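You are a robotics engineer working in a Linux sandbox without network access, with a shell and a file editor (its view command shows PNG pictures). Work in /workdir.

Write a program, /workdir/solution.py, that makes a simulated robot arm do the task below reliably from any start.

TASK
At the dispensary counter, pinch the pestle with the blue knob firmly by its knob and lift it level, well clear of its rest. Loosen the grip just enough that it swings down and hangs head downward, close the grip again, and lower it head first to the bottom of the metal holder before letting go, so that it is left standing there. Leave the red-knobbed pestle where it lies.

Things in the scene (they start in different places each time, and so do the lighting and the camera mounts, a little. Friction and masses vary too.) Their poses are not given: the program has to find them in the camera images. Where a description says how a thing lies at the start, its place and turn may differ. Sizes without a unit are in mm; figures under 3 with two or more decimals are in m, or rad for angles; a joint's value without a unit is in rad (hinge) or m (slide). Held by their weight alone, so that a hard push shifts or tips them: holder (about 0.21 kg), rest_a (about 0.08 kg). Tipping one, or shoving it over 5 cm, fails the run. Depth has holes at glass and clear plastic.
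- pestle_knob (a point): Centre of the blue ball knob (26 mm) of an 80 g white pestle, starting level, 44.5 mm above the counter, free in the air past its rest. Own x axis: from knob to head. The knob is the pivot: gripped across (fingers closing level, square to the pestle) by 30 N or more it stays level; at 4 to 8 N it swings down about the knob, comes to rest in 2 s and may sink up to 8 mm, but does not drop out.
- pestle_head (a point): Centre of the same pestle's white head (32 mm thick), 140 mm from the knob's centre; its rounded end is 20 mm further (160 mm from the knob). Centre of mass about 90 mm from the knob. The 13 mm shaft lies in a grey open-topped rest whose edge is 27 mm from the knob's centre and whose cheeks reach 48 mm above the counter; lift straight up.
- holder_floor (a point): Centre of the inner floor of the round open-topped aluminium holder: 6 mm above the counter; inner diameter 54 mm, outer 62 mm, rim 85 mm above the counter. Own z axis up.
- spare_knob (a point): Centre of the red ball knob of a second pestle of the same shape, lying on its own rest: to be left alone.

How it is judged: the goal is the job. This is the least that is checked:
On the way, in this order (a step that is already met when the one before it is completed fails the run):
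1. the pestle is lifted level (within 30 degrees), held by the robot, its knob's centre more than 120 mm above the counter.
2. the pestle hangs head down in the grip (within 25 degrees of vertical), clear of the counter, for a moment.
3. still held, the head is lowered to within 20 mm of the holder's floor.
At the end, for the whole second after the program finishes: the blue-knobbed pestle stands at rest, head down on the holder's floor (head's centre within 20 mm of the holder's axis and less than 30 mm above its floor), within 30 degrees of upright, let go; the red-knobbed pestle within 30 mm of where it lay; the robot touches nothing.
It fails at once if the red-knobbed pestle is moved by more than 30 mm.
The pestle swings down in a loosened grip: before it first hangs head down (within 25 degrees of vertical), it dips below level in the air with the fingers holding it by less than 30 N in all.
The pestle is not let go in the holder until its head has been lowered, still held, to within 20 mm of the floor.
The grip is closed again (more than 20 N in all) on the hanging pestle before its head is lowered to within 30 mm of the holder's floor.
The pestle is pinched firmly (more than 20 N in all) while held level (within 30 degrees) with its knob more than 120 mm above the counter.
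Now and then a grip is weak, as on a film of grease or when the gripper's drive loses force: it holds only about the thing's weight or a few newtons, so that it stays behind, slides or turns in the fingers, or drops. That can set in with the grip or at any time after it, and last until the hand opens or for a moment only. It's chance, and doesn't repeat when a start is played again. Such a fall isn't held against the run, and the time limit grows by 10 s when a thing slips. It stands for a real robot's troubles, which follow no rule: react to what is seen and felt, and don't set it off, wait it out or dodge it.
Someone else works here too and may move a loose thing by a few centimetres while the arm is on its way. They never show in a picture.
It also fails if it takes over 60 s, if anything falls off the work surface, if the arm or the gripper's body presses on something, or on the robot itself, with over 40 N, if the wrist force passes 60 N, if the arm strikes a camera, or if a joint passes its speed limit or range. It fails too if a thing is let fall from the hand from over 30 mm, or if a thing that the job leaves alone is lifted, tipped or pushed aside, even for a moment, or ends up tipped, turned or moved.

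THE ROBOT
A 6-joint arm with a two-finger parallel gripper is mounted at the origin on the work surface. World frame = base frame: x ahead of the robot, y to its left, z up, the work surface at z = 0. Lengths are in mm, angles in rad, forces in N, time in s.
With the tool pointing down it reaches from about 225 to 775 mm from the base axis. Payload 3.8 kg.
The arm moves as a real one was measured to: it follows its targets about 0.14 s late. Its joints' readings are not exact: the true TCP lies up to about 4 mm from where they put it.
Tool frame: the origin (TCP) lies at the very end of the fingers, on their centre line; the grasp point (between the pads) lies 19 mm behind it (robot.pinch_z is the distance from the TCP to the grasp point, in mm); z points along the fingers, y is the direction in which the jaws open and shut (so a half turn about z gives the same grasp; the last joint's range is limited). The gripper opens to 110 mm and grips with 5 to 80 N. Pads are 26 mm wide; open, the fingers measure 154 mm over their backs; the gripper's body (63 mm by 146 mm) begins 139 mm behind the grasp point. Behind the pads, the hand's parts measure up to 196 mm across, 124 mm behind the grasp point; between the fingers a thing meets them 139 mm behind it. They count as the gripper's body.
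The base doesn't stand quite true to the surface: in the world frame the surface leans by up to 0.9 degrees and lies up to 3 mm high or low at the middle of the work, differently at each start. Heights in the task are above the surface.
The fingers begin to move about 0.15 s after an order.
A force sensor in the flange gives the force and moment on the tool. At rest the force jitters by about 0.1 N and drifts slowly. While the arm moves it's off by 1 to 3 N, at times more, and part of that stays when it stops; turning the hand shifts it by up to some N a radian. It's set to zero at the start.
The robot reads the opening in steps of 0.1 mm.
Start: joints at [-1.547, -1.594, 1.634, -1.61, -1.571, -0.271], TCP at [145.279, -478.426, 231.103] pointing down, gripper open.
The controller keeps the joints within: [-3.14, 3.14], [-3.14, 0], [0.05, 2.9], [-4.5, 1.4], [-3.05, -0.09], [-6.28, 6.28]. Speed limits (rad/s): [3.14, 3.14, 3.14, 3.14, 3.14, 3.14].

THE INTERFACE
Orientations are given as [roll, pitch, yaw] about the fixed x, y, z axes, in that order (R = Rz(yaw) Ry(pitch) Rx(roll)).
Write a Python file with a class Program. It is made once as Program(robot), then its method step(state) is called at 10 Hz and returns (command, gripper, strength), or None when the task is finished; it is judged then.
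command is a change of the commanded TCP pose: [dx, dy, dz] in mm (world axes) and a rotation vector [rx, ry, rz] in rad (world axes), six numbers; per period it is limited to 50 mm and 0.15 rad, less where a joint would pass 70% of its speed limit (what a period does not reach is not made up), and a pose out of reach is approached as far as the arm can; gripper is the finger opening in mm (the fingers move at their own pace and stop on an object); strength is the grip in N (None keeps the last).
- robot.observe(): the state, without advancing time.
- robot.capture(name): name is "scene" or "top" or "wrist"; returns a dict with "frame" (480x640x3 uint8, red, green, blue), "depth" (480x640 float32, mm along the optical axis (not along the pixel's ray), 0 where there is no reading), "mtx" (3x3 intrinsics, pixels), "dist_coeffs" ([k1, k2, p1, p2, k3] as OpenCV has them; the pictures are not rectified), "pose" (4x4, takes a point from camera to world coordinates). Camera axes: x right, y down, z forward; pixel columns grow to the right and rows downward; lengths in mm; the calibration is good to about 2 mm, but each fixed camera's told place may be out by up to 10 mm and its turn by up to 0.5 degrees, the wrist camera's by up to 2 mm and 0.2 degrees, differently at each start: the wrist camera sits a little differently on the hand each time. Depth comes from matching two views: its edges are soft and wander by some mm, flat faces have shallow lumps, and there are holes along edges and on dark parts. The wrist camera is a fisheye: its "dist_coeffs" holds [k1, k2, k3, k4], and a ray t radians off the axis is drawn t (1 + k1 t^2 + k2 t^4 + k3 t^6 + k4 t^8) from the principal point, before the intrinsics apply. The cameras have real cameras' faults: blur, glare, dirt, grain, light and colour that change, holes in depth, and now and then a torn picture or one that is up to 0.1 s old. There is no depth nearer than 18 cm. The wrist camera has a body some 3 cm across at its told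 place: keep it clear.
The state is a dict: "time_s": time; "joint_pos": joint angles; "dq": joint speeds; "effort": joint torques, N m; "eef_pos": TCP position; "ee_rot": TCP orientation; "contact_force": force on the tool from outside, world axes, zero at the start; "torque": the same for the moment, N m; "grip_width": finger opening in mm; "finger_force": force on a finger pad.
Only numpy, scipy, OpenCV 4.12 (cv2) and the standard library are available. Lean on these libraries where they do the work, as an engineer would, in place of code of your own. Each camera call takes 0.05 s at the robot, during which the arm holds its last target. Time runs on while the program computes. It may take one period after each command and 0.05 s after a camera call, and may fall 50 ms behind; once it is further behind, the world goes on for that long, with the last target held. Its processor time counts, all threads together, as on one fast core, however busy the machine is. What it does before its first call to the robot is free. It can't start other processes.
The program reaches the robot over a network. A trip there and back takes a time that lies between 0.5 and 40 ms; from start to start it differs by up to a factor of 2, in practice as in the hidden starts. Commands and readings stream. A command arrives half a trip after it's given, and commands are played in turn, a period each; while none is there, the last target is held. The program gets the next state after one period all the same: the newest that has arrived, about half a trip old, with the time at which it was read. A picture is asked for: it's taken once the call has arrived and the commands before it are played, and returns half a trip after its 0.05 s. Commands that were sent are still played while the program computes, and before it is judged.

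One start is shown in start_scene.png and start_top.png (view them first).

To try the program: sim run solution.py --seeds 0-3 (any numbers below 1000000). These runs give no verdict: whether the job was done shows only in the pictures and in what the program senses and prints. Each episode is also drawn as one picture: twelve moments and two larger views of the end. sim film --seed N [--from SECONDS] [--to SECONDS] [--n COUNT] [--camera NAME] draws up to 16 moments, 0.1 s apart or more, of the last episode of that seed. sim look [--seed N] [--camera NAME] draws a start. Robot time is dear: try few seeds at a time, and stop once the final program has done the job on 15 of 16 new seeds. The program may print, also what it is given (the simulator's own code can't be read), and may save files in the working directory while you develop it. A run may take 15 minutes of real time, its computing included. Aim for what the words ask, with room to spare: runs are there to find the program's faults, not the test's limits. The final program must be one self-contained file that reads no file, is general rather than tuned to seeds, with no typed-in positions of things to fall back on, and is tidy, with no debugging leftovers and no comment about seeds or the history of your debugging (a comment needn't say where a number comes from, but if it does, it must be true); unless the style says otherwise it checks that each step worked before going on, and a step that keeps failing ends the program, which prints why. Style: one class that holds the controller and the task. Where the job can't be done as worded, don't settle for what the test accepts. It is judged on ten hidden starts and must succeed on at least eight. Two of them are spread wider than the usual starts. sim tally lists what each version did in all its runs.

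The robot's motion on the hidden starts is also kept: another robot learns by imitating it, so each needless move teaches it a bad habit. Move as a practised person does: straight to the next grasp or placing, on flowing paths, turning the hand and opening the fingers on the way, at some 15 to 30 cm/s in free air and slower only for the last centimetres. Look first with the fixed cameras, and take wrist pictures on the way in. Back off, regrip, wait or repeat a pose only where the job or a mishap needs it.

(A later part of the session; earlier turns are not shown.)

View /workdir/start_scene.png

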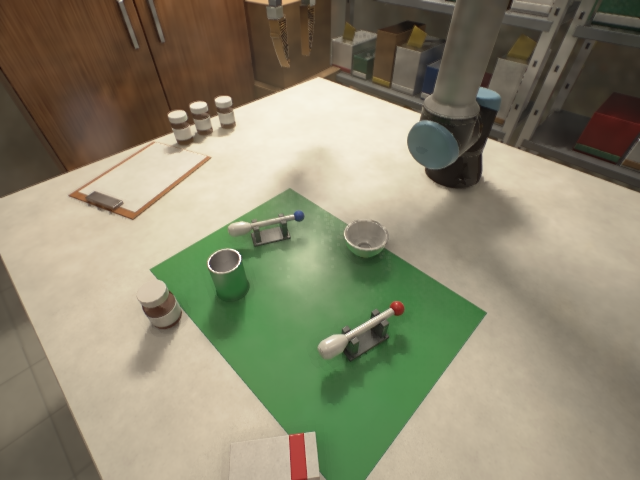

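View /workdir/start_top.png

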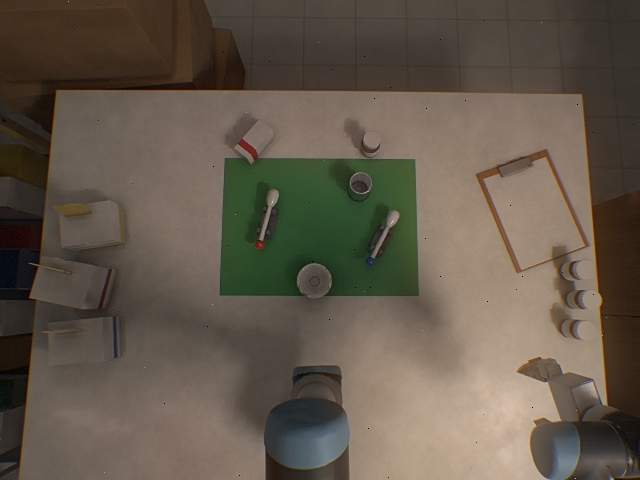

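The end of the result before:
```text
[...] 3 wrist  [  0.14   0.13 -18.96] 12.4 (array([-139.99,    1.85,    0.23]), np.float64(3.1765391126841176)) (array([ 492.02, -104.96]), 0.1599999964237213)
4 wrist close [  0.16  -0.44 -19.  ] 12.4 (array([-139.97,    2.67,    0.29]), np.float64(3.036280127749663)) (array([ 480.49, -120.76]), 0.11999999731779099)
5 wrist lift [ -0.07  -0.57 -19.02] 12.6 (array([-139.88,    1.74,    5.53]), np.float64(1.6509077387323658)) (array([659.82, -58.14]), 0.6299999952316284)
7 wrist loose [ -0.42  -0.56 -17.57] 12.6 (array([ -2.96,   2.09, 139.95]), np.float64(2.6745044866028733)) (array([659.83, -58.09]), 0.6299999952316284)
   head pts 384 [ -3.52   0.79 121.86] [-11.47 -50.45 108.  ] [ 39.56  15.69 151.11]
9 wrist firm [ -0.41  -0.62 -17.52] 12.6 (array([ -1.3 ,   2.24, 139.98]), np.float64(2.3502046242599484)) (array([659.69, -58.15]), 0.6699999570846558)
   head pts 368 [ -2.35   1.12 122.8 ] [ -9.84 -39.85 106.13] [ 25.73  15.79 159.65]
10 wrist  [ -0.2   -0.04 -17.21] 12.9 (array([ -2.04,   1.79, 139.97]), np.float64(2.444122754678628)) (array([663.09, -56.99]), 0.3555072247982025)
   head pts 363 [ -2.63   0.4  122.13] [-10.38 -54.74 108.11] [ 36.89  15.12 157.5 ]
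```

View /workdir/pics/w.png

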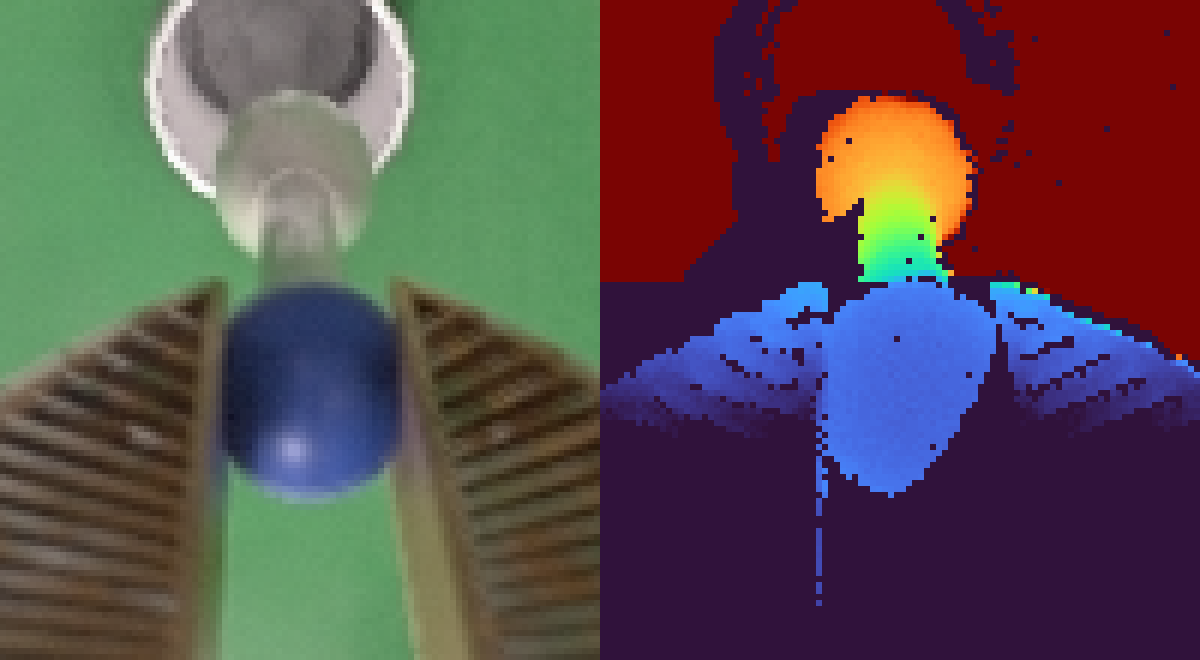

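```bash
cd /workdir; cat > solution.py <<'E'
"""Lift the blue-knobbed pestle level, let it swing head down in the grip, and stand it in the holder.

Lengths are in mm, angles in rad, forces in N, times in s. The hand points down throughout, with the
wrist camera on the side of the pestle's head, so that it sees the pestle both level and hanging.
"""
from types import SimpleNamespace

import cv2
import numpy as np
from scipy.interpolate import BPoly
from scipy.optimize import least_squares
from scipy.spatial import cKDTree

cv2.setNumThreads(1)

UP = np.array([0.0, 0.0, 1.0])
DT = 0.1

# Pestle (measured from the knob's centre) and holder.
KNOB_R, SHAFT_R, HEAD_R = 13.0, 6.5, 16.0
HEAD_AT, LENGTH = 140.0, 160.0
INNER_R, OUTER_R, FLOOR_H, RIM_H = 27.0, 31.0, 6.0, 85.0

# Heights above the counter.
HANG_H = RIM_H + LENGTH + 25.0      # of the knob, for the hanging head to pass over the rim
TRAVEL_H = 200.0                    # of the fingertips, when looking for the pestle
LOWEST_H = 2.5                      # of the fingertips

# Grip.
OPENING = 52.0
FIRM, LOOSE, CARRY = 50.0, 6.0, 25.0
EMPTY_WIDTH = 12.0
LEVEL_MOMENT = 0.03                 # N m; a level pestle turns the wrist by about 0.07
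SWING_TIME = 2.0

# Motion.
FAST, CREEP = 280.0, 12.0
ACCEL, BRAKE = 600.0, 300.0
TURN_RATE = 1.3
BUMP_FORCE, TOUCH_FORCE = 10.0, 3.0

REACH = (225.0, 775.0)
ATTEMPTS = 5
TIME_LIMIT = 58.0


def unit(v):
    return v / max(np.linalg.norm(v), 1e-9)


def wrap(angle):
    return (angle + np.pi) % (2 * np.pi) - np.pi


def apart(a, b):
    """Horizontal distance between two points."""
    return np.linalg.norm(a[:2] - b[:2])


def dip(pestle):
    """Degrees by which a pestle points below level."""
    return np.degrees(np.arcsin(-pestle.axis[2]))


def curve(*controls):
    """Points along the Bezier curve with these control points."""
    return BPoly(np.array(controls)[:, None], [0, 1])(np.linspace(0, 1, 40))


def arc_lengths(points):
    return np.r_[0, np.cumsum(np.linalg.norm(np.diff(points, axis=0), axis=1))]


class Program:
    """The task is a generator that yields one move per period. A step that fails raises RuntimeError."""

    def __init__(self, robot):
        self.robot = robot
        self.script = self.task()
        self.state = None
        self.rays = {}                  # per camera, each pixel's ray at unit depth
        self.target = None              # commanded TCP position
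        self.yaw = self.goal_yaw = 0.0  # commanded yaw, now and at the end of the route
        self.route = None               # what is left of the path, starting at the target
        self.speed = 0.0
        self.opening, self.strength = OPENING, FIRM
        self.plane = None               # the counter, as z = plane . (x, y, 1)
        self.holder = None              # (x, y) of the holder's axis
        self.swung = False

    def step(self, state):
        if self.state is None:
            self.target = np.array(state["eef_pos"], float)
            self.yaw = self.goal_yaw = state["ee_rot"][2]
        self.state = state
        move = next(self.script, None)
        return None if move is None else (move, self.opening, self.strength)

    # ------------------------------------------------------------------ task

    def task(self):
        for attempt in range(ATTEMPTS):
            try:
                if attempt:
                    yield from self.make_ready()
                pestle = yield from self.survey(wait_for_rest=attempt > 0)
                pestle = yield from self.pick(pestle)
                if self.swung and self.in_holder(pestle):
                    yield from self.straighten()
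                else:
                    yield from self.lift_level(pestle)
                    yield from self.swing_down()
                yield from self.lower_into_holder()
                yield from self.let_go()
                print("Done: the pestle stands in the holder.")
                return
            except RuntimeError as trouble:
                print(f"Attempt {attempt + 1} failed at {self.state['time_s']:.1f} s: {trouble}.")
        print("Giving up: no attempts left.")

    def survey(self, wait_for_rest):
        """Find the pestle and the holder. After a mishap, the pestle has to be seen lying still."""
        last = None
        for glance in range(16):
            views = [self.look(name) for name in ("scene", "top")]
            rings = [ring for ring in (self.find_holder(v, self.holder) for v in views) if ring]
            if rings and self.holder is None:
                self.holder = max(rings, key=lambda ring: ring.score).centre
            if self.plane is None:
                self.plane = np.mean([v.plane for v in views], axis=0)
            pestle = self.find_pestle(views[0]) or self.find_pestle(views[1])
            if not pestle and wait_for_rest:
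                pestle = self.find_pestle(self.look("wrist"))
            if pestle and self.holder is not None:
                if not wait_for_rest or (last and np.linalg.norm(pestle.knob - last.knob) < 4):
                    return pestle
            elif glance == 2:
                yield from self.stand_aside()
            last = pestle
            yield from self.pause(0.1)
        raise RuntimeError("the pestle or the holder cannot be found at rest")

    def pick(self, pestle):
        """Come down on the knob, correcting by wrist pictures on the way, and pinch it."""
        self.opening = OPENING
        for _ in range(3):
            pestle, lined_up = yield from self.approach(pestle)
            if lined_up:
                break
        else:
            raise RuntimeError("the hand could not be lined up with the knob")
        if not (yield from self.follow(stop=self.force_watch(BUMP_FORCE))):
            raise RuntimeError("the fingers met something on the way to the knob")
        yield from self.pause(0.1)
        self.opening, self.strength = 0.0, FIRM
        yield from self.pause(0.2)
        firm = yield from self.await_grip()
        if not firm or self.state["grip_width"] > 2 * KNOB_R + 5:
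            yield from self.release()
            raise RuntimeError("the pinch on the knob is not firm")
        return pestle

    def approach(self, pestle):
        """Bring the fingertips to just above the knob; the rest of the way stays in the route."""
        grasp = self.grasp_for(pestle)
        entry = grasp + 65 * UP
        high = max(self.target[2], entry[2] + min(apart(self.target, grasp), 120))
        self.plan(curve(self.target, np.r_[self.target[:2], high], np.r_[grasp[:2], high], entry)
                  if high > self.target[2] + 1 else curve(self.target, np.r_[grasp[:2], high], entry), grasp)
        levels, seen = [], None
        for gate in [g for g in (260, 130) if g < self.left() - 30] + [45]:
            yield from self.follow(until=gate)
            view = self.look("wrist")
            seen = self.find_pestle(view)
            if not seen:
                continue
            # A late picture taken on the way down shows everything too low: trust the highest.
            levels.append(view.plane @ np.r_[seen.knob[:2], 1])
            late = max(levels[-2:]) - levels[-1]
            self.plane = view.plane + late * UP
            seen.knob = seen.knob + late * UP
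            pestle = seen
            shift = self.grasp_for(pestle) - self.route[-1]
            if gate == 45 and (np.linalg.norm(shift[:2]) > 8 or abs(self.goal_yaw - self.yaw) > 0.2):
                seen = None
            else:
                self.bend(shift, over=max(self.left() - 65, 25))
        if not seen:
            self.speed = 0.0
            yield from self.pause(0.2)
        return pestle, seen is not None

    def grasp_for(self, pestle):
        """Turn the jaws square to the pestle, and return the TCP position that pinches its knob."""
        yaw = np.arctan2(-pestle.axis[1], -pestle.axis[0])
        if dip(pestle) > 55:
            self.goal_yaw = self.yaw + wrap(2 * (yaw - self.yaw)) / 2
        else:
            self.goal_yaw = self.yaw + wrap(yaw - self.yaw)
        last_joint = self.state["joint_pos"][5] - (self.goal_yaw - self.yaw)
        if abs(last_joint) > 4.5:
            self.goal_yaw += 2 * np.pi * np.sign(last_joint)
        if not REACH[0] < np.linalg.norm(pestle.knob[:2]) < REACH[1]:
            raise RuntimeError("the knob is out of reach")
        z = max(pestle.knob[2] - self.robot.pinch_z, self.above(pestle.knob, LOWEST_H)[2])
        return np.r_[pestle.knob[:2], z]

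    def lift_level(self, pestle):
        """Lift straight up, feeling for the pestle's moment, and bear off towards the holder at the top."""
        start = self.target.copy()
        over_holder = self.above(self.holder, HANG_H - (pestle.knob[2] - start[2]))
        corner = np.r_[start[:2], over_holder[2]]
        onward = over_holder - corner
        self.plan(curve(corner - 60 * UP, corner, corner + 0.3 * onward), over_holder)
        lever = np.cross(UP, pestle.axis)
        unloaded = self.state["torque"] @ lever

        def slipping():
            risen = self.state["eef_pos"][2] - start[2]
            return not self.gripping() or (risen > 8 and self.state["torque"] @ lever - unloaded < LEVEL_MOMENT)

        total = self.left()
        steady = yield from self.follow(until=total - 20, top=80, stop=slipping)
        if steady:
            steady = yield from self.follow(until=total - 170, stop=slipping)
        if not steady:
            yield from self.pause(0.2)
        held = self.see_held()
        risen = self.target[2] - start[2]
        if held and abs(dip(held)) < 25 and not steady and dip(held) < dip(pestle) + 6 and self.gripping():
            steady = yield from self.follow(until=total - 170)
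            held = self.see_held()
        if not (steady and held and abs(dip(held)) < 25):
            if self.holding() and risen < 90:
                self.plan(start)
                yield from self.follow(top=100, stop=self.force_watch(2 * TOUCH_FORCE))
                yield from self.release()
            raise RuntimeError("the pestle slipped in the lift")
        yield from self.follow(until=0.7 * np.linalg.norm(onward) + 25, top=200, stop=self.dropped)

    def swing_down(self):
        """Loosen the grip, and move on to the holder while the swing dies down."""
        self.strength = LOOSE
        loosened = self.state["time_s"]
        pace = max(self.left() / (SWING_TIME - 0.5), 60)
        yield from self.follow(until=0.5 * self.left(), top=pace, stop=self.dropped)
        ring = self.find_holder(self.look("wrist"), self.holder)
        if ring:
            self.bend(np.r_[ring.centre - self.holder, 0], over=self.left())
            self.holder = ring.centre
        yield from self.follow(top=pace, stop=self.dropped)
        yield from self.pause(loosened + SWING_TIME - self.state["time_s"])
        self.swung = True

    def straighten(self):
        """Raise a pestle that fell into the holder, so that it hangs upright again."""
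        self.strength = LOOSE
        self.plan(self.above(self.holder, FLOOR_H + LENGTH + 40 - self.robot.pinch_z))
        yield from self.follow(top=100, stop=self.dropped)
        yield from self.pause(0.8)

    def lower_into_holder(self):
        """Close the grip on the hanging pestle, and lower its head until it touches the holder's floor."""
        self.strength = CARRY
        if not (yield from self.await_grip()):
            raise RuntimeError("the pestle fell" if self.dropped() else "the grip does not close again")
        for _ in range(4):
            view = self.look("wrist")
            held = self.find_pestle(view, in_hand=True)
            if not held:
                yield from self.pause(0.1)
                continue
            if dip(held) < 75:
                raise RuntimeError("the pestle does not hang head down")
            self.plane = view.plane
            ring = self.find_holder(view, self.holder)
            if ring:
                moved = apart(ring.centre, self.holder) > 8
                self.holder = ring.centre if moved else (ring.centre + self.holder) / 2
            tip = held.knob + LENGTH * held.axis
            way = self.above(self.holder, FLOOR_H) - tip + self.state["eef_pos"] - self.target
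            if np.linalg.norm(way[:2]) < 15:
                break
            self.plan(self.target + np.r_[way[:2], 0])
            yield from self.follow(stop=self.dropped)
            yield from self.pause(0.3)
        else:
            raise RuntimeError("the head could not be lined up with the holder")
        start = self.target.copy()
        centred = start + np.r_[way[:2], 0]
        self.plan(curve(start, centred, centred - 20 * UP), start + way + 2 * UP)
        bumped = self.force_watch(BUMP_FORCE)
        yield from self.follow(top=160, stop=lambda: bumped() or self.dropped())
        touched = yield from self.touch_down()
        if self.dropped():
            raise RuntimeError("the pestle fell")
        if not touched or self.target[2] > start[2] + way[2] + 10:
            raise RuntimeError("the head did not come down on the holder's floor")

    def let_go(self):
        """Open, rise clear of the knob, and see that the pestle has come to rest in the holder."""
        yield from self.release()
        self.plan(self.target + 70 * UP)
        yield from self.follow(top=200)
        last = None
        for _ in range(15):
            yield from self.pause(0.2)
            knobs = [k for k in self.find_knobs(self.look("wrist")) if apart(k, self.holder) < 90]
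            knob = knobs[0] if knobs else None
            standing = knob is not None and knob[2] > self.above(knob, 0.85 * LENGTH)[2]
            if standing and last is not None and np.linalg.norm(knob - last) < 1.0:
                return
            last = knob
        raise RuntimeError("the pestle is not seen standing still in the holder")

    # -------------------------------------------------------------- recovery

    def make_ready(self):
        """After a mishap: lay down what is still in the hand, and rise to where the counter can be seen."""
        self.speed = 0.0
        yield from self.pause(0.2)
        self.target = np.array(self.state["eef_pos"], float)
        if self.holding():
            yield from self.lay_down()
        self.opening = OPENING
        clear = self.above(self.target, LOWEST_H + 100)
        if self.target[2] < clear[2]:
            self.plan(clear)
            yield from self.follow()

    def lay_down(self):
        """Stand the head on a free patch of counter and tip the pestle over it until it lies flat."""
        self.strength = LOOSE
        self.plan(self.above(self.target, HANG_H - self.robot.pinch_z))
        yield from self.follow(stop=self.dropped)
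        back = np.array([np.cos(self.yaw), np.sin(self.yaw), 0.0])
        spot = self.free_spot(back)
        standing = self.above(spot, LENGTH - self.robot.pinch_z)
        corner = np.r_[spot, self.target[2]]
        self.plan(curve(self.target, corner, corner, standing + 12 * UP))
        yield from self.follow(top=180, stop=self.dropped)
        if self.dropped() or not (yield from self.touch_down(depth=30)):
            return
        pivot, radius = self.target - (LENGTH - HEAD_R) * UP, LENGTH - HEAD_R
        angles = np.linspace(0, np.pi / 2, 30)[:, None]
        arc = pivot + radius * (np.sin(angles) * back + np.cos(angles) * UP)
        arc[:, 2] = np.maximum(arc[:, 2], self.above(arc[-1], LOWEST_H + 2)[2])
        self.plan(arc)
        bumped = self.force_watch(2 * BUMP_FORCE)
        yield from self.follow(top=180, stop=lambda: bumped() or self.dropped())
        yield from self.release()

    def free_spot(self, back):
        """The nearest (x, y) for the head that leaves room for the pestle to lie from there towards `back`."""
        views = [self.look(name) for name in ("scene", "top")]
        things = cKDTree(np.vstack([self.points(v, 12, 100)[::3, :2] for v in views]))
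        bare = cKDTree(np.vstack([self.points(v, -6, 6)[::15, :2] for v in views]))
        spots = self.target[:2] + np.mgrid[-300:301:25, -300:301:25].reshape(2, -1).T
        lying = spots[:, None] + np.linspace(0, LENGTH, 5)[:, None] * back[:2]
        radii = np.linalg.norm(lying, axis=2)
        usable = ((radii > REACH[0] + 80) & (radii < REACH[1] - 60) & (bare.query(lying)[0] < 25)).all(axis=1)
        room = np.minimum(things.query(lying)[0].min(axis=1), 75) * usable
        return spots[np.argmax(room - 0.05 * np.linalg.norm(spots - self.target[:2], axis=1))]

    def stand_aside(self):
        """Swing the arm out of the fixed cameras' way."""
        turn = -0.6
        x, y = self.target[:2]
        aside = self.above(np.array([x * np.cos(turn) - y * np.sin(turn), x * np.sin(turn) + y * np.cos(turn)]),
                           TRAVEL_H)
        self.goal_yaw = self.yaw + turn
        self.plan(curve(self.target, np.r_[x, y, aside[2]], aside))
        yield from self.follow()

    # ------------------------------------------------------- motion and touch

    def above(self, point, height):
        """The point at this height above the counter."""
        return np.r_[point[:2], self.plane @ np.r_[point[:2], 1] + height]

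    def in_holder(self, pestle):
        return dip(pestle) > 55 and apart(pestle.knob + HEAD_AT * pestle.axis, self.holder) < OUTER_R

    def plan(self, *pieces):
        """Set the route from the target through these points and curves."""
        points = np.vstack([self.target, *pieces])
        along = arc_lengths(points)
        even = np.linspace(0, along[-1], 2 + int(along[-1] / 2))
        self.route = np.column_stack([np.interp(even, along, column) for column in points.T])

    def left(self):
        return arc_lengths(self.route)[-1]

    def bend(self, shift, over):
        """Move the route's end by `shift`, easing into the change over the next `over` mm."""
        share = np.clip(arc_lengths(self.route) / max(min(over, self.left()), 1e-6), 0, 1)[:, None]
        self.route = self.route + shift * share * share * (3 - 2 * share)

    def follow(self, until=0.0, top=FAST, stop=None):
        """Run along the route until `until` mm are left, turning on the way. False if `stop` cut it short."""
        while self.left() > until + 1e-3 or (until == 0 and abs(self.goal_yaw - self.yaw) > 1e-3):
            if stop and stop():
                self.speed = 0.0
                return False
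            along = arc_lengths(self.route)
            turn, turn_within = self.goal_yaw - self.yaw, max(along[-1] - 70, 1.0)
            limit = min(top, np.sqrt(2 * BRAKE * along[-1] + (BRAKE * DT / 2) ** 2) - BRAKE * DT / 2)
            if abs(turn) > TURN_RATE * DT:
                limit = min(limit, TURN_RATE * turn_within / abs(turn))
            self.speed = max(min(self.speed + ACCEL * DT, max(limit, self.speed - 2 * ACCEL * DT)), CREEP)
            stride = min(self.speed * DT, along[-1])
            point = np.array([np.interp(stride, along, column) for column in self.route.T])
            turn = np.clip(turn * min(self.speed * DT / turn_within, 1), -TURN_RATE * DT, TURN_RATE * DT)
            move = np.r_[point - self.target, 0, 0, turn]
            self.target, self.yaw = point, self.yaw + turn
            self.route = np.vstack([point, self.route[along > stride]])
            yield move
        if until == 0:
            self.speed = 0.0
        return True

    def pause(self, seconds):
        for _ in range(round(seconds / DT)):
            yield np.zeros(6)

    def force_watch(self, limit):
        """A test that tells when the wrist force has changed by more than `limit` from what it is now."""
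        before = np.array(self.state["contact_force"])
        return lambda: np.linalg.norm(self.state["contact_force"] - before) > limit

    def touch_down(self, depth=14.0):
        """Creep down until the pestle's head bears on something, and take back the overshoot."""
        before = self.state["contact_force"][2]
        self.plan(self.target - depth * UP)
        free = yield from self.follow(
            top=CREEP, stop=lambda: self.state["contact_force"][2] - before > TOUCH_FORCE or self.dropped())
        if free or self.dropped():
            return False
        overshoot = np.clip(self.state["eef_pos"][2] - self.target[2], 0, 3) * UP
        self.target = self.target + overshoot
        yield np.r_[overshoot, 0, 0, 0]
        return True

    def holding(self):
        return self.opening == 0 and self.state["grip_width"] > EMPTY_WIDTH

    def dropped(self):
        return not self.holding()

    def gripping(self):
        return self.holding() and self.state["finger_force"] > 0.7 * self.strength

    def await_grip(self):
        """Give the fingers time to build up the ordered force, and tell whether they did."""
        for _ in range(7):
            yield from self.pause(DT)
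            if self.gripping():
                return True
        return False

    def release(self):
        self.opening = OPENING
        for _ in range(10):
            yield from self.pause(DT)
            if self.state["grip_width"] > 2 * KNOB_R + 4:
                return
        raise RuntimeError("the fingers do not open")

    # ---------------------------------------------------------------- vision

    def look(self, name):
        """Take a picture, and work out each pixel's place in the world and its height above the counter."""
        shot = self.robot.capture(name)
        depth, pose = shot["depth"], np.asarray(shot["pose"], float)
        if name not in self.rays:
            rows, cols = depth.shape
            grid = np.mgrid[0:rows + 8:8, 0:cols + 8:8][::-1].transpose(1, 2, 0).astype(float)
            undistort = cv2.fisheye.undistortPoints if name == "wrist" else cv2.undistortPoints
            xy = undistort(grid.reshape(-1, 1, 2), np.asarray(shot["mtx"], float),
                           np.asarray(shot["dist_coeffs"], float)).reshape(grid.shape)
            coarse = np.dstack([xy.clip(-9, 9), np.ones(xy.shape[:2])]).astype(np.float32)
            self.rays[name] = cv2.warpAffine(coarse, 8 * np.eye(2, 3), (cols, rows))
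        xyz = cv2.transform(self.rays[name] * depth[..., None], pose[:3])
        valid = (depth > 0) & (xyz[..., 0] > 0) & (np.hypot(xyz[..., 0], xyz[..., 1]) < REACH[1] + 100)
        counter = xyz[::7, ::7][valid[::7, ::7] & (np.abs(xyz[::7, ::7, 2]) < 40)]
        rows = np.c_[counter[:, :2], np.ones(len(counter))]
        flat = np.ones(len(counter), bool)
        for tolerance in (12, 6, 4, 4):
            plane = np.linalg.lstsq(rows[flat], counter[flat, 2], rcond=None)[0]
            flat = np.abs(rows @ plane - counter[:, 2]) < tolerance
        height = cv2.transform(xyz, np.array([[-plane[0], -plane[1], 1, -plane[2]]]))
        return SimpleNamespace(name=name, rgb=shot["frame"], depth=depth, pose=pose, focal=shot["mtx"][0][0],
                               xyz=xyz, valid=valid, plane=plane, height=height)

    @staticmethod
    def points(view, low, high):
        """The view's points that lie between two heights above the counter."""
        return view.xyz[view.valid & (view.height > low) & (view.height < high)]

    def find_knobs(self, view):
        """Centres of the round blue patches that have the knob's size."""
        red, green, blue = cv2.split(cv2.blur(view.rgb, (3, 3)))
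        mask = (cv2.subtract(blue, cv2.max(red, green)) > np.maximum(blue // 7, 5)).astype(np.uint8)
        knobs = []
        for outline in cv2.findContours(mask, cv2.RETR_EXTERNAL, cv2.CHAIN_APPROX_SIMPLE)[0]:
            area = cv2.contourArea(cv2.convexHull(outline))
            if area < 12:
                continue
            (u, v), radius = cv2.minEnclosingCircle(outline)
            half, col, row = max(1, int(0.4 * radius)), round(u), round(v)
            middle = np.s_[max(row - half, 0):row + half + 1, max(col - half, 0):col + half + 1]
            depths = view.depth[middle][view.valid[middle]]
            if len(depths) < 3 or area < 0.45 * np.pi * radius ** 2:
                continue
            ray = cv2.getRectSubPix(self.rays[view.name], (1, 1), (u, v))[0, 0].astype(float)
            distance = np.median(depths) * np.linalg.norm(ray) + 0.9 * KNOB_R
            size = radius / view.focal * (distance if view.name == "wrist" else np.median(depths))
            if 0.6 * KNOB_R < size < 1.45 * KNOB_R:
                knobs.append(view.pose[:3, :3] @ unit(ray) * distance + view.pose[:3, 3])
        return knobs

    def find_pestle(self, view, in_hand=False):
        """The blue knob that best has a shaft and a head on it, with the direction from knob to head."""
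        knobs = self.find_knobs(view)
        if in_hand:
            knobs = [k for k in knobs if np.linalg.norm(k - self.state["eef_pos"]) < 80]
        cloud = self.points(view, 9, 400)
        fits = [fit for fit in (self.fit_axis(view, cloud, knob) for knob in knobs) if fit]
        return min(fits, key=lambda fit: fit.misfit, default=None)

    @staticmethod
    def fit_axis(view, cloud, knob):
        """Try directions towards all points at the head's distance, and refine the one that fits best."""
        def radius(along):
            return np.interp(along, [107, 130], [SHAFT_R, HEAD_R])

        points = cloud - knob
        distance = np.linalg.norm(points, axis=1)
        keep = np.flatnonzero((distance > 18) & (distance < LENGTH + 15))
        keep = keep[::1 + len(keep) // 3000]
        points, distance = points[keep], distance[keep]
        ends = points[np.abs(distance - HEAD_AT) < 20]
        if len(ends) < 8:
            return None
        near_side = 0.65 * unit(view.pose[:3, 3] - knob)
        ends = ends[::1 + len(ends) // 200] - HEAD_R * near_side
        axes = ends / np.linalg.norm(ends, axis=1)[:, None]
        stations = np.arange(30.0, 151.0, 10.0)[:, None]
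        surface = axes[:, None] * stations + near_side * radius(stations)
        misfit = cKDTree(points).query(surface, distance_upper_bound=12)[0].clip(0, 12).mean(axis=1)
        if misfit.min() > 5.5:
            return None
        axis = axes[misfit.argmin()]
        for _ in range(3):
            along = points @ axis
            core = points - near_side * radius(along)[:, None]
            on = (np.linalg.norm(np.cross(core, axis), axis=1) < radius(along) + 3) & (along > 50) & (along < 155)
            if on.sum() < 8:
                return None
            axis = unit(along[on] @ core[on])
        return SimpleNamespace(knob=knob, axis=axis, misfit=misfit.min())

    def see_held(self):
        """The pestle in the hand as the wrist camera sees it, or None."""
        for _ in range(2):
            held = self.holding() and self.find_pestle(self.look("wrist"), in_hand=True)
            if held:
                return held
        return None

    def find_holder(self, view, near=None):
        """The hollow ring of the holder's size at the height of its rim, or None."""
        points = self.points(view, RIM_H - 23, RIM_H + 15)
        if near is not None:
            points = points[np.linalg.norm(points[:, :2] - near, axis=1) < 130]
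        if len(points) < 30:
            return None
        cell, middle_r = 4.0, (INNER_R + OUTER_R) / 2
        origin = points[:, :2].min(axis=0) - 2 * OUTER_R
        cells = ((points[:, :2] - origin) / cell).astype(int)
        taken = np.zeros(cells.max(axis=0) + 16, np.float32)
        taken[cells[:, 0], cells[:, 1]] = 1
        r = np.hypot(*np.mgrid[-13:14, -13:14]) * cell
        wall, inside, outside = np.abs(r - middle_r) < cell, r < INNER_R - 9, np.abs(r - OUTER_R - 14) < 5
        template = wall / wall.sum() - inside / inside.sum() - outside / outside.sum()
        _, score, _, best = cv2.minMaxLoc(cv2.filter2D(taken, -1, template.astype(np.float32)))
        if score < 0.28:
            return None
        centre = (np.array(best[::-1]) + 0.5) * cell + origin
        points = points[np.abs(np.linalg.norm(points[:, :2] - centre, axis=1) - middle_r) < 9]
        # Below the rim the camera sees the outside of the near wall and the inside of the far one.
        facing = np.sum((points[:, :2] - centre) * (view.pose[:2, 3] - points[:, :2]), axis=1) > 0
        on_rim = points[:, 2] > view.plane @ np.r_[centre, 1] + RIM_H - 4
        radii = np.where(on_rim, middle_r, np.where(facing, OUTER_R, INNER_R))
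        fit = least_squares(lambda c: np.linalg.norm(points[:, :2] - c, axis=1) - radii, centre,
                            loss="soft_l1", f_scale=2, max_nfev=8)
        return SimpleNamespace(centre=fit.x, score=score)
E
cat > wrap.txt <<'E'

import pickle, time
np.set_printoptions(precision=2,suppress=True,linewidth=220)
Base=Program
class Program(Base):
    def __init__(s,robot):
        super().__init__(robot); s.shots=[]; s.log=[]; s.ph=None; s.name='r%d'%(time.time()*1000%1e8)
        cap=robot.capture
        def capture(n):
            sh=cap(n); s.shots.append((n,s.phase(),sh,s.state)); return sh
        s.robot=SimpleNamespace(capture=capture,pinch_z=robot.pinch_z)
    def phase(s):
        import sys
        if s.script.gi_running:
            f=sys._getframe(); o=[]
            while f and f.f_code.co_name!='task':
                o.append(f.f_code.co_name); f=f.f_back
            return o[-1]
        g=s.script;o=[]
        while g is not None:
            o.append(g.gi_code.co_name); g=g.gi_yieldfrom
        return '/'.join(o[1:])
    def find_pestle(s,v,in_hand=False):
        p=super().find_pestle(v,in_hand)
        s.log.append('   PESTLE %s %s'%(v.name,p and (p.knob,p.axis,'h %.1f dip %.1f misfit %.1f ground %.1f'%(p.knob[2]-v.plane@np.r_[p.knob[:2],1],dip(p),p.misfit,v.plane@np.r_[p.knob[:2],1]),p.knob-s.state['eef_pos'])))
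        return p
    def find_knobs(s,v):
        k=super().find_knobs(v)
        if s.phase()=='let_go': s.log.append('   KNOB %s'%[(x-s.above(s.holder,0)) for x in k])
        return k
    def find_holder(s,v,near=None):
        r=super().find_holder(v,near); s.log.append('   HOLDER %s %s'%(v.name,r and (r.centre,round(r.score,2)))); return r
    def inject(s,out): return out
    def step(s,st):
        t=time.process_time(); out=super().step(st); t=time.process_time()-t
        s.log.append('%.2f %-28s p%s cmd%s F%s T%s w%.1f f%.1f  %dms'%(st['time_s'],s.phase(),st['eef_pos'].round(1),(s.target-st['eef_pos']).round(1),st['contact_force'].round(1),st['torque'],st['grip_width'],st['finger_force'],t*1e3))
        if out is None or st['time_s']>59 and not s.ph:
            s.ph=1
            pickle.dump(s.shots,open('/workdir/data/%s.pkl'%s.name,'wb')); open('/workdir/data/%s.log'%s.name,'w').write('\n'.join(s.log)); print(s.name)
        return out and s.inject(out)
E
cat > run.sh <<'E'
cat solution.py wrap.txt $2 > dev.py; sim run dev.py --seeds $1
E
sh run.sh 1; cat data/r*.log
```

```text
seed 1: ran (11.82 s)
  peaks (forces smoothed over 0.04 s; joint_speed as a share of its limit): {'wrist_N': 6.48, 'joint_speed': 0.24}
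  printed:
    Done: the pestle stands in the holder.
    r16959183
seed 1 drawn, picture: /workdir/pics/film_8_1.png
1 run
   HOLDER scene (array([712.74,  -2.  ]), 0.78)
   HOLDER top (array([704.51,  13.17]), 0.63)
   PESTLE scene (array([473.85,  58.42,  39.53]), array([0.92, 0.38, 0.01]), 'h 45.2 dip -0.6 misfit 1.5 ground -5.6', array([ 328.57,  536.84, -191.58]))
0.00 pick/approach/follow         p[ 145.3 -478.4  231.1] cmd[ 3.1  5.1 -0. ] F[0. 0. 0.] T[0.01 0.01 0.  ] w110.4 f0.0  279ms
0.22 pick/approach/follow         p[ 145.6 -478.   231.1] cmd[ 9.1 14.9 -0. ] F[-0.3 -0.5  0. ] T[-0.11  0.06 -0.  ] w110.4 f0.0  0ms
0.32 pick/approach/follow         p[ 147.8 -474.3  231. ] cmd[16.3 26.5  0. ] F[-0.4 -0.7  0.7] T[-0.14  0.09 -0.01] w103.7 f0.0  0ms
0.42 pick/approach/follow         p[ 152.9 -466.   231. ] cmd[23.7 38.8 -0.2] F[-0.6 -0.1  0.2] T[-0.13  0.09 -0.  ] w68.4 f0.0  0ms
0.52 pick/approach/follow         p[ 161.1 -452.8  231. ] cmd[30.1 49.4 -0.6] F[-1.4 -0.1  0.5] T[-0.14  0.09 -0.  ] w54.1 f0.0  0ms
0.62 pick/approach/follow         p[ 172.4 -434.6  230.9] cmd[33.4 55.1 -1.1] F[-0.6  0.1 -0.3] T[-0.11  0.06 -0.01] w52.3 f0.0  0ms
0.72 pick/approach/follow         p[ 186.1 -412.7  230.6] cmd[34.4 57.1 -1.7] F[ 0.8  0.3 -1.2] T[-0.03  0.02 -0.02] w52.1 f0.0  0ms
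0.82 pick/approach/follow         p[ 200.5 -389.4  230.1] cmd[34.5 57.6 -2.2] F[ 0.7  1.7 -0.7] T[-0.01 -0.   -0.02] w51.9 f0.0  0ms
0.92 pick/approach/follow         p[ 215.1 -365.6  229.4] cmd[34.5 57.7 -2.7] F[ 0.2  1.2 -0.3] T[ 0.01  0.01 -0.02] w51.9 f0.0  0ms
1.02 pick/approach/follow         p[ 229.7 -341.8  228.5] cmd[34.5 57.8 -3.3] F[1.6 0.8 0.7] T[ 0.   -0.01 -0.03] w51.9 f0.0  0ms
1.12 pick/approach/follow         p[ 244.4 -318.   227.3] cmd[34.5 57.8 -3.9] F[ 1.   1.5 -0.3] T[ 0.02 -0.01 -0.04] w51.9 f0.0  1ms
1.22 pick/approach/follow         p[ 259.  -294.2  225.9] cmd[34.4 57.8 -4.5] F[1.5 2.2 0. ] T[ 0.01 -0.01 -0.05] w51.9 f0.0  0ms
1.32 pick/approach/follow         p[ 273.6 -270.4  224.2] cmd[34.4 57.7 -5.3] F[1.7 2.  1.2] T[ 0.01 -0.01 -0.03] w51.9 f0.0  0ms
1.42 pick/approach/follow         p[ 288.2 -246.6  222.2] cmd[34.4 57.7 -6.1] F[ 2.5  3.  -0.2] T[ 0.01 -0.02 -0.05] w51.9 f0.0  1ms
1.52 pick/approach/follow         p[ 302.7 -222.8  219.9] cmd[34.3 57.7 -7.1] F[1.9 2.5 0.4] T[ 0.02 -0.02 -0.06] w51.9 f0.0  0ms
1.62 pick/approach/follow         p[ 317.2 -199.1  217.2] cmd[34.3 57.6 -8.2] F[ 1.2  5.2 -0.6] T[ 0.02 -0.01 -0.06] w51.9 f0.0  0ms
1.72 pick/approach/follow         p[ 331.8 -175.4  214. ] cmd[34.2 57.5 -9.5] F[ 1.3  3.6 -0.2] T[ 0.02 -0.01 -0.07] w51.9 f0.0  0ms
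1.82 pick/approach/follow         p[ 346.2 -151.8  210.5] cmd[ 34.1  57.4 -11. ] F[2.  4.9 0.8] T[ 0.02 -0.02 -0.07] w51.9 f0.0  0ms
1.92 pick/approach/follow         p[ 360.6 -128.2  206.3] cmd[ 34.   57.1 -12.9] F[1.9 4.7 0.9] T[ 0.02 -0.02 -0.08] w51.9 f0.0  0ms
2.02 pick/approach/follow         p[ 375.  -104.8  201.5] cmd[ 33.7  56.8 -15.2] F[ 1.5  5.1 -0.4] T[ 0.03 -0.03 -0.09] w51.9 f0.0  0ms
   PESTLE wrist (array([468.77,  58.41,  48.01]), array([ 0.93,  0.37, -0.01]), 'h 45.5 dip 0.7 misfit 1.2 ground 2.5', array([  79.48,  139.85, -147.78]))
2.12 pick/approach/follow         p[389.3 -81.4 195.8] cmd[ 33.2  56.5 -17.5] F[ 1.3  5.6 -0.3] T[ 0.02 -0.02 -0.09] w51.9 f0.0  89ms
2.28 pick/approach/follow         p[407.4 -51.  187. ] cmd[ 28.2  49.  -17.9] F[1.7 5.2 1.2] T[-0.14  0.09 -0.1 ] w51.9 f0.0  0ms
2.38 pick/approach/follow         p[418.3 -33.2 181. ] cmd[ 29.6  53.3 -23.8] F[1.6 6.1 0.7] T[-0.07  0.02 -0.12] w51.9 f0.0  0ms
2.48 pick/approach/follow         p[430.8 -11.8 172.5] cmd[ 27.9  51.8 -31.7] F[2.  6.6 0.1] T[ 0.03 -0.01 -0.11] w51.9 f0.0  0ms
   PESTLE wrist (array([469.45,  58.01,  47.53]), array([ 0.93,  0.37, -0.  ]), 'h 44.6 dip 0.1 misfit 1.0 ground 2.9', array([  26.17,   47.87, -114.03]))
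2.58 pick/approach/follow         p[443.3  10.1 161.6] cmd[ 22.9  42.7 -40.8] F[1.9 7.9 0.8] T[ 0.08 -0.05 -0.12] w51.9 f0.0  69ms
2.75 pick/approach/follow         p[457.4  36.8 142.1] cmd[ 11.9  21.  -42.7] F[1.3 6.8 2.4] T[ 0.02 -0.   -0.12] w51.9 f0.0  0ms
2.85 pick/approach/follow         p[463.7  47.2 127.3] cmd[  5.7  10.8 -47. ] F[2.  7.9 1.4] T[ 0.15 -0.08 -0.12] w51.9 f0.0  0ms
2.95 pick/approach/follow         p[467.8  54.3 107.9] cmd[  1.7   3.7 -43.8] F[0.3 8.1 0.7] T[ 0.17 -0.08 -0.12] w51.9 f0.0  0ms
   PESTLE wrist (array([469.86,  56.94,  47.97]), array([ 0.92,  0.38, -0.  ]), 'h 44.9 dip 0.1 misfit 0.8 ground 3.1', array([  0.66,  -0.08, -40.52]))
3.05 pick/follow                  p[469.2  57.   88.5] cmd[  0.5   0.4 -37.4] F[ 1.   7.3 -0.5] T[ 0.09 -0.04 -0.13] w51.9 f0.0  79ms
3.22 pick/follow                  p[469.4  57.9  66.2] cmd[  0.5  -0.9 -25.2] F[1.3 8.5 0.8] T[ 0.05 -0.03 -0.14] w51.9 f0.0  0ms
3.32 pick/follow                  p[469.8  57.5  55.9] cmd[  0.1  -0.6 -22. ] F[0.5 8.4 0.3] T[ 0.05 -0.01 -0.13] w51.9 f0.0  0ms
3.42 pick/follow                  p[469.8  57.2  45.5] cmd[  0.1  -0.2 -15.7] F[1.6 8.6 0.5] T[ 0.04 -0.01 -0.14] w51.9 f0.0  1ms
3.52 pick/follow                  p[469.8  57.   37.4] cmd[ 0.1 -0.1 -8.4] F[ 0.3  8.5 -0.1] T[ 0.03 -0.02 -0.13] w51.9 f0.0  0ms
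3.62 pick/pause                   p[469.8  57.   32.3] cmd[ 0.1 -0.  -3.2] F[ 1.3  8.  -0.6] T[ 0.04 -0.03 -0.13] w51.9 f0.0  0ms
3.72 pick/pause                   p[469.8  57.   29.9] cmd[ 0.1 -0.  -0.9] F[ 0.6  8.  -0.1] T[ 0.04 -0.02 -0.14] w51.9 f0.0  0ms
3.82 pick/pause                   p[469.8  57.   29.3] cmd[ 0.  -0.  -0.2] F[ 1.2  8.5 -0.4] T[ 0.05 -0.02 -0.14] w51.9 f0.0  0ms
3.92 pick/await_grip/pause        p[469.9  56.9  29.1] cmd[ 0. -0. -0.] F[0.6 8.8 0.2] T[ 0.05 -0.01 -0.14] w45.2 f0.0  0ms
4.02 lift_level/follow            p[469.9  56.9  29.1] cmd[ 0. -0.  6.] F[0.5 8.5 0.1] T[ 0.05 -0.03 -0.16] w20.8 f50.0  0ms
4.12 lift_level/follow            p[469.8  57.   29.6] cmd[ 0.1 -0.  13.5] F[ 1.1  8.3 -0.6] T[ 0.04 -0.06 -0.15] w20.8 f50.0  1ms
4.22 lift_level/follow            p[469.7  57.   33.4] cmd[ 0.2 -0.  17.7] F[ 0.5  7.5 -1.9] T[-0.    0.06 -0.13] w20.8 f50.0  0ms
4.32 lift_level/follow            p[469.7  57.   40.1] cmd[ 0.1 -0.  25. ] F[ 1.2  7.9 -1.4] T[ 0.02  0.03 -0.13] w20.8 f50.0  0ms
4.42 lift_level/follow            p[469.7  56.9  48.2] cmd[ 0.2 -0.  36.8] F[ 1.   7.5 -1.9] T[-0.    0.06 -0.13] w20.8 f50.0  0ms
4.52 lift_level/follow            p[469.7  56.9  60.4] cmd[ 0.1 -0.  50.7] F[ 1.3  8.5 -2.1] T[ 0.01  0.06 -0.14] w20.8 f50.0  0ms
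4.62 lift_level/follow            p[469.9  56.9  78. ] cmd[-0.   0.  61.1] F[ 1.1  7.9 -2.4] T[ 0.02  0.06 -0.12] w20.8 f50.0  0ms
4.72 lift_level/follow            p[470.2  56.9 101.2] cmd[-0.3  0.1 65.9] F[ 1.1  7.8 -1.7] T[-0.01  0.05 -0.14] w20.8 f50.0  1ms
4.82 lift_level/follow            p[470.4  56.8 127.7] cmd[-0.5  0.1 67.4] F[ 0.8  8.1 -1.9] T[ 0.01  0.05 -0.13] w20.8 f50.0  0ms
4.92 lift_level/follow            p[470.6  56.8 155.4] cmd[ 5.8 -1.4 66.6] F[ 0.5  8.3 -2. ] T[ 0.02  0.05 -0.13] w20.8 f50.0  0ms
   PESTLE wrist (array([470.61,  59.16, 204.61]), array([ 0.93,  0.36, -0.05]), 'h 201.6 dip 2.8 misfit 1.4 ground 3.0', array([-0.63,  2.47, 21.33]))
5.02 lift_level/follow            p[471.2  56.7 183.3] cmd[17.5 -4.3 53.9] F[-0.   7.8 -0.1] T[ 0.04  0.19 -0.13] w20.8 f50.0  74ms
5.18 lift_level/follow            p[477.   55.3 218. ] cmd[28.9 -7.1 28.4] F[-0.7  8.5 -0.8] T[ 0.06  0.28 -0.12] w20.8 f50.0  0ms
5.28 lift_level/follow            p[485.6  53.2 231.1] cmd[39.3 -9.6 19.5] F[-1.   8.  -1.3] T[ 0.06  0.23 -0.14] w20.8 f50.0  0ms
5.38 swing_down/follow            p[500.2  49.7 241.9] cmd[37.2 -9.1  9.7] F[-0.4  7.8 -1. ] T[ 0.04  0.14 -0.14] w20.8 f50.0  0ms
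5.48 swing_down/follow            p[517.1  45.5 248.1] cmd[32.8 -8.   3.5] F[ 1.2  8.6 -0.1] T[ 0.04 -0.2  -0.14] w23.2 f6.0  0ms
5.58 swing_down/follow            p[531.6  42.  250.6] cmd[30.8 -7.5  1. ] F[ 0.9  8.4 -1.1] T[ 0.07 -0.15 -0.14] w23.2 f6.0  0ms
5.68 swing_down/follow            p[544.5  38.8 251.3] cmd[30.4 -7.4  0.3] F[ 0.1  8.2 -1.5] T[-0.02  0.14 -0.14] w23.2 f6.0  0ms
5.78 swing_down/follow            p[557.2  35.7 251.6] cmd[30.3 -7.3  0. ] F[ 0.2  7.9 -1. ] T[-0.03  0.15 -0.13] w23.2 f6.0  0ms
5.88 swing_down/follow            p[569.7  32.7 251.7] cmd[30.3 -7.3 -0. ] F[-0.1  8.5 -1.3] T[ 0.03 -0.   -0.14] w23.2 f6.0  0ms
5.98 swing_down/follow            p[582.3  29.7 251.7] cmd[30.2 -7.4 -0.1] F[-0.8  7.5 -1.2] T[ 0.07 -0.11 -0.12] w23.2 f6.0  0ms
6.08 swing_down/follow            p[594.9  26.6 251.7] cmd[30.2 -7.4 -0.1] F[ 1.3  7.9 -0.3] T[ 0.09 -0.12 -0.13] w23.2 f6.0  0ms
   HOLDER wrist (array([709.84,  -3.73]), 0.84)
6.18 swing_down/follow            p[607.4  23.6 251.7] cmd[30.2 -7.5 -0.1] F[ 0.2  8.1 -0.8] T[ 0.03  0.02 -0.12] w23.2 f6.0  61ms
6.34 swing_down/follow            p[623.3  19.7 251.5] cmd[26.7 -6.9  0.1] F[-0.9  8.3 -1.5] T[ 0.08  0.07 -0.13] w23.2 f6.0  0ms
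6.44 swing_down/follow            p[633.3  17.2 251.7] cmd[29.1 -8.  -0.1] F[ 0.8  8.7 -0.7] T[ 0.08 -0.02 -0.14] w23.2 f6.0  0ms
6.54 swing_down/follow            p[645.1  14.1 251.8] cmd[29.7 -8.4 -0.1] F[ 0.1  9.  -1. ] T[ 0.03  0.01 -0.14] w23.2 f6.0  1ms
6.64 swing_down/follow            p[657.3  10.6 251.7] cmd[29.9 -8.5 -0.1] F[ 0.1  8.2 -0.7] T[ 0.03  0.02 -0.13] w23.2 f6.0  0ms
6.74 swing_down/follow            p[669.7   7.2 251.7] cmd[27.5 -7.7 -0.1] F[ 0.4  7.5 -0.2] T[ 0.06 -0.05 -0.14] w23.2 f6.0  0ms
6.84 swing_down/follow            p[681.9   3.7 251.7] cmd[22.5 -6.1 -0.1] F[ 0.4  8.6 -2.2] T[ 0.03 -0.09 -0.13] w23.2 f6.0  0ms
6.94 swing_down/follow            p[692.6   0.7 251.6] cmd[16.2 -4.2  0. ] F[ 0.7  8.6 -0.5] T[ 0.   -0.05 -0.14] w23.2 f6.0  0ms
7.04 swing_down/follow            p[700.8  -1.5 251.5] cmd[ 9.  -2.3  0.1] F[ 1.2  8.2 -1.3] T[ 0.01 -0.13 -0.14] w23.2 f6.0  0ms
7.14 swing_down/pause             p[706.3  -2.9 251.5] cmd[ 3.6 -0.9  0.1] F[ 0.8  8.2 -0.6] T[ 0.03 -0.14 -0.14] w23.2 f6.0  0ms
7.24 swing_down/pause             p[708.8  -3.5 251.4] cmd[ 1.1 -0.2  0.2] F[ 0.6  7.9 -1.3] T[ 0.02 -0.05 -0.13] w23.2 f6.0  0ms
7.34 lower_into_holder/await_grip/pause p[709.5  -3.7 251.4] cmd[ 0.3 -0.   0.2] F[ 0.2  8.4 -0.7] T[ 0.03 -0.02 -0.13] w23.2 f6.0  0ms
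   PESTLE wrist (array([709.3 ,  -1.04, 268.98]), array([ 0.01, -0.03, -1.  ]), 'h 269.3 dip 88.4 misfit 2.4 ground -0.4', array([-0.46,  2.67, 17.48]))
   HOLDER wrist (array([708.93,  -4.07]), 0.6)
7.44 lower_into_holder/follow     p[709.8  -3.7 251.5] cmd[-1.   1.1 -5.5] F[-0.1  7.9 -0.5] T[ 0.04 -0.04 -0.13] w21.9 f24.9  69ms
7.60 lower_into_holder/follow     p[709.8  -3.5 251.1] cmd[ -1.4   1.3 -17.1] F[ 0.6  8.2 -0.1] T[ 0.02 -0.05 -0.13] w21.9 f24.9  0ms
7.70 lower_into_holder/follow     p[709.3  -3.  247.1] cmd[ -0.9   0.8 -29.1] F[0.9 7.7 0.8] T[ 0.04  0.01 -0.14] w21.9 f24.9  0ms
7.80 lower_into_holder/follow     p[708.9  -2.5 237.7] cmd[ -0.5   0.3 -35.7] F[0.2 7.9 1.5] T[ 0.06 -0.01 -0.13] w21.9 f24.9  0ms
7.90 lower_into_holder/follow     p[708.7  -2.3 223.9] cmd[ -0.3   0.1 -37.9] F[0.5 8.1 0.1] T[ 0.04 -0.01 -0.13] w21.9 f24.9  0ms
8.00 lower_into_holder/follow     p[708.7  -2.3 208.4] cmd[ -0.2   0.  -35.6] F[0.4 8.5 0.1] T[ 0.04 -0.02 -0.13] w21.9 f24.9  0ms
8.10 lower_into_holder/follow     p[708.6  -2.3 192.7] cmd[ -0.2   0.  -30.2] F[ 0.4  8.  -0.3] T[ 0.04 -0.   -0.13] w21.9 f24.9  0ms
8.20 lower_into_holder/follow     p[708.5  -2.2 178.6] cmd[ -0.1   0.  -23.4] F[ 0.9  9.1 -1.5] T[ 0.04 -0.01 -0.14] w21.9 f24.9  0ms
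8.30 lower_into_holder/follow     p[708.4  -2.2 167.2] cmd[  0.   -0.  -16.2] F[ 0.5  8.4 -0.4] T[ 0.05 -0.01 -0.12] w21.9 f24.9  0ms
8.40 lower_into_holder/follow     p[708.3  -2.2 158.8] cmd[ 0.1 -0.  -8.7] F[ 1.3  8.3 -0.8] T[ 0.04 -0.02 -0.14] w21.9 f24.9  0ms
8.50 lower_into_holder/touch_down/follow p[708.3  -2.2 153.3] cmd[ 0.1 -0.  -4.4] F[ 1.3  8.1 -0.8] T[ 0.05 -0.   -0.13] w21.9 f24.9  0ms
8.60 lower_into_holder/touch_down/follow p[708.3  -2.2 150.8] cmd[ 0.1 -0.  -3.1] F[ 0.5  8.7 -0.7] T[ 0.04 -0.01 -0.13] w21.9 f24.9  0ms
8.70 lower_into_holder/touch_down/follow p[708.3  -2.2 149.4] cmd[ 0.1 -0.  -2.9] F[ 0.6  8.  -0.5] T[ 0.04 -0.02 -0.13] w21.9 f24.9  0ms
8.80 lower_into_holder/touch_down p[708.5  -2.2 148.3] cmd[-0.1 -0.   0. ] F[0.7 8.5 3.8] T[ 0.14 -0.07 -0.15] w21.9 f25.0  0ms
8.90 let_go/release/pause         p[708.8  -2.2 148. ] cmd[-0.4 -0.   0.3] F[1.  8.6 7.9] T[ 0.21 -0.11 -0.14] w21.9 f25.1  0ms
9.00 let_go/release/pause         p[708.6  -2.2 148.3] cmd[-0.2 -0.  -0. ] F[0.8 8.2 3.1] T[ 0.11 -0.04 -0.13] w21.9 f25.0  0ms
9.10 let_go/release/pause         p[708.5  -2.2 148.4] cmd[-0.1  0.  -0.1] F[0.6 8.1 0.4] T[ 0.04 -0.02 -0.13] w28.8 f0.0  0ms
9.20 let_go/follow                p[708.4  -2.2 148.2] cmd[-0.  0.  6.] F[0.8 8.  0.4] T[ 0.03 -0.01 -0.12] w48.7 f0.0  1ms
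9.30 let_go/follow                p[708.3  -2.2 148.7] cmd[ 0.1 -0.  17.6] F[ 1.   8.4 -0.2] T[ 0.03 -0.02 -0.14] w51.6 f0.0  0ms
9.40 let_go/follow                p[708.3  -2.2 152.9] cmd[ 0.2 -0.  29.6] F[ 0.5  8.3 -1.9] T[ 0.04 -0.03 -0.14] w51.9 f0.0  0ms
9.50 let_go/follow                p[708.3  -2.2 162.4] cmd[ 0.1 -0.  33.3] F[ 0.7  8.2 -1.4] T[ 0.03 -0.03 -0.13] w51.9 f0.0  0ms
9.60 let_go/follow                p[708.5  -2.3 176.2] cmd[-0.1  0.  29.8] F[0.8 8.5 0. ] T[ 0.04 -0.03 -0.13] w51.9 f0.0  0ms
9.70 let_go/follow                p[708.6  -2.3 189.8] cmd[-0.2  0.  23.3] F[1.  8.1 0.4] T[ 0.05 -0.03 -0.13] w51.9 f0.0  1ms
9.80 let_go/follow                p[708.6  -2.3 201.1] cmd[-0.2  0.  16.3] F[0.5 7.6 1. ] T[ 0.03 -0.03 -0.13] w51.9 f0.0  1ms
9.90 let_go/follow                p[708.6  -2.3 209.6] cmd[-0.2  0.   8.7] F[ 0.5  8.1 -0. ] T[ 0.03 -0.03 -0.13] w51.9 f0.0  0ms
10.00 let_go/pause                 p[708.5  -2.3 215. ] cmd[-0.1  0.   3.3] F[ 1.2  8.3 -0.2] T[ 0.05 -0.04 -0.13] w51.9 f0.0  0ms
10.10 let_go/pause                 p[708.5  -2.3 217.4] cmd[-0.1  0.   0.9] F[ 1.   8.1 -0.4] T[ 0.05 -0.02 -0.13] w51.9 f0.0  0ms
   KNOB [array([ 36.89,  38.63, 152.92])]
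10.20 let_go/pause                 p[708.4  -2.2 218. ] cmd[-0.   0.   0.2] F[1.5 7.8 0. ] T[ 0.05 -0.03 -0.13] w51.9 f0.0  48ms
10.36 let_go/pause                 p[708.4  -2.2 218.2] cmd[-0. -0.  0.] F[ 1.1  8.  -0.5] T[ 0.04 -0.03 -0.12] w51.9 f0.0  0ms
   KNOB [array([ 37.  ,  38.57, 152.78])]
10.46                              p[708.4  -2.2 218.2] cmd[-0.  0.  0.] F[ 1.1  8.1 -0.5] T[ 0.04 -0.04 -0.12] w51.9 f0.0  40ms
```

View /workdir/pics/film_8_1.png

```bash
cd /workdir; sim film --seed 1 --from 8.6 --to 11.8 --n 16 --camera wrist
```

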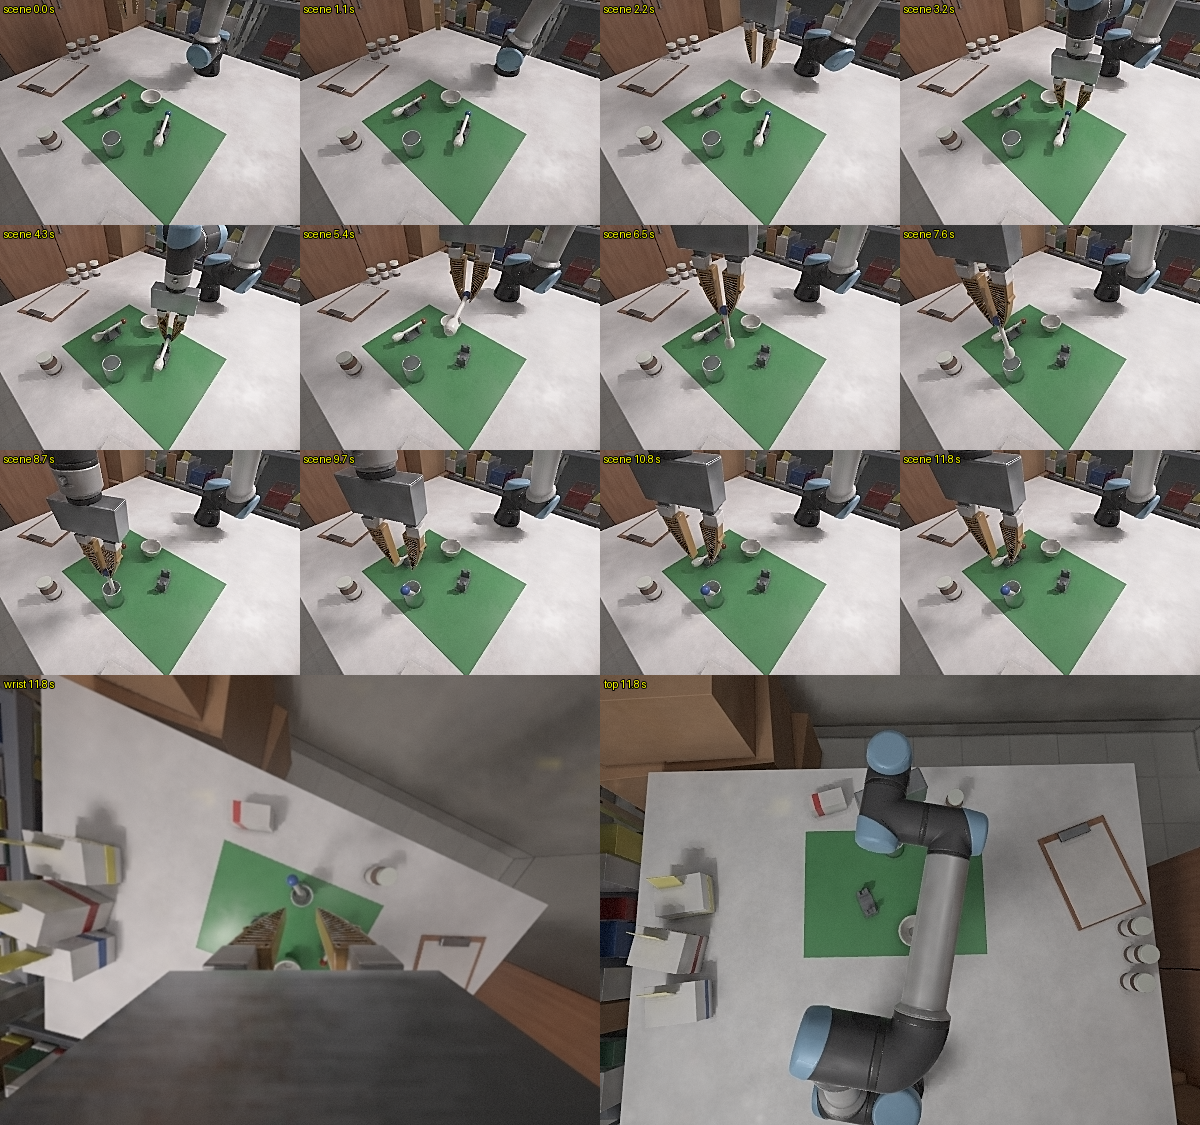

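```text
picture: /workdir/pics/part_0_1.png
```

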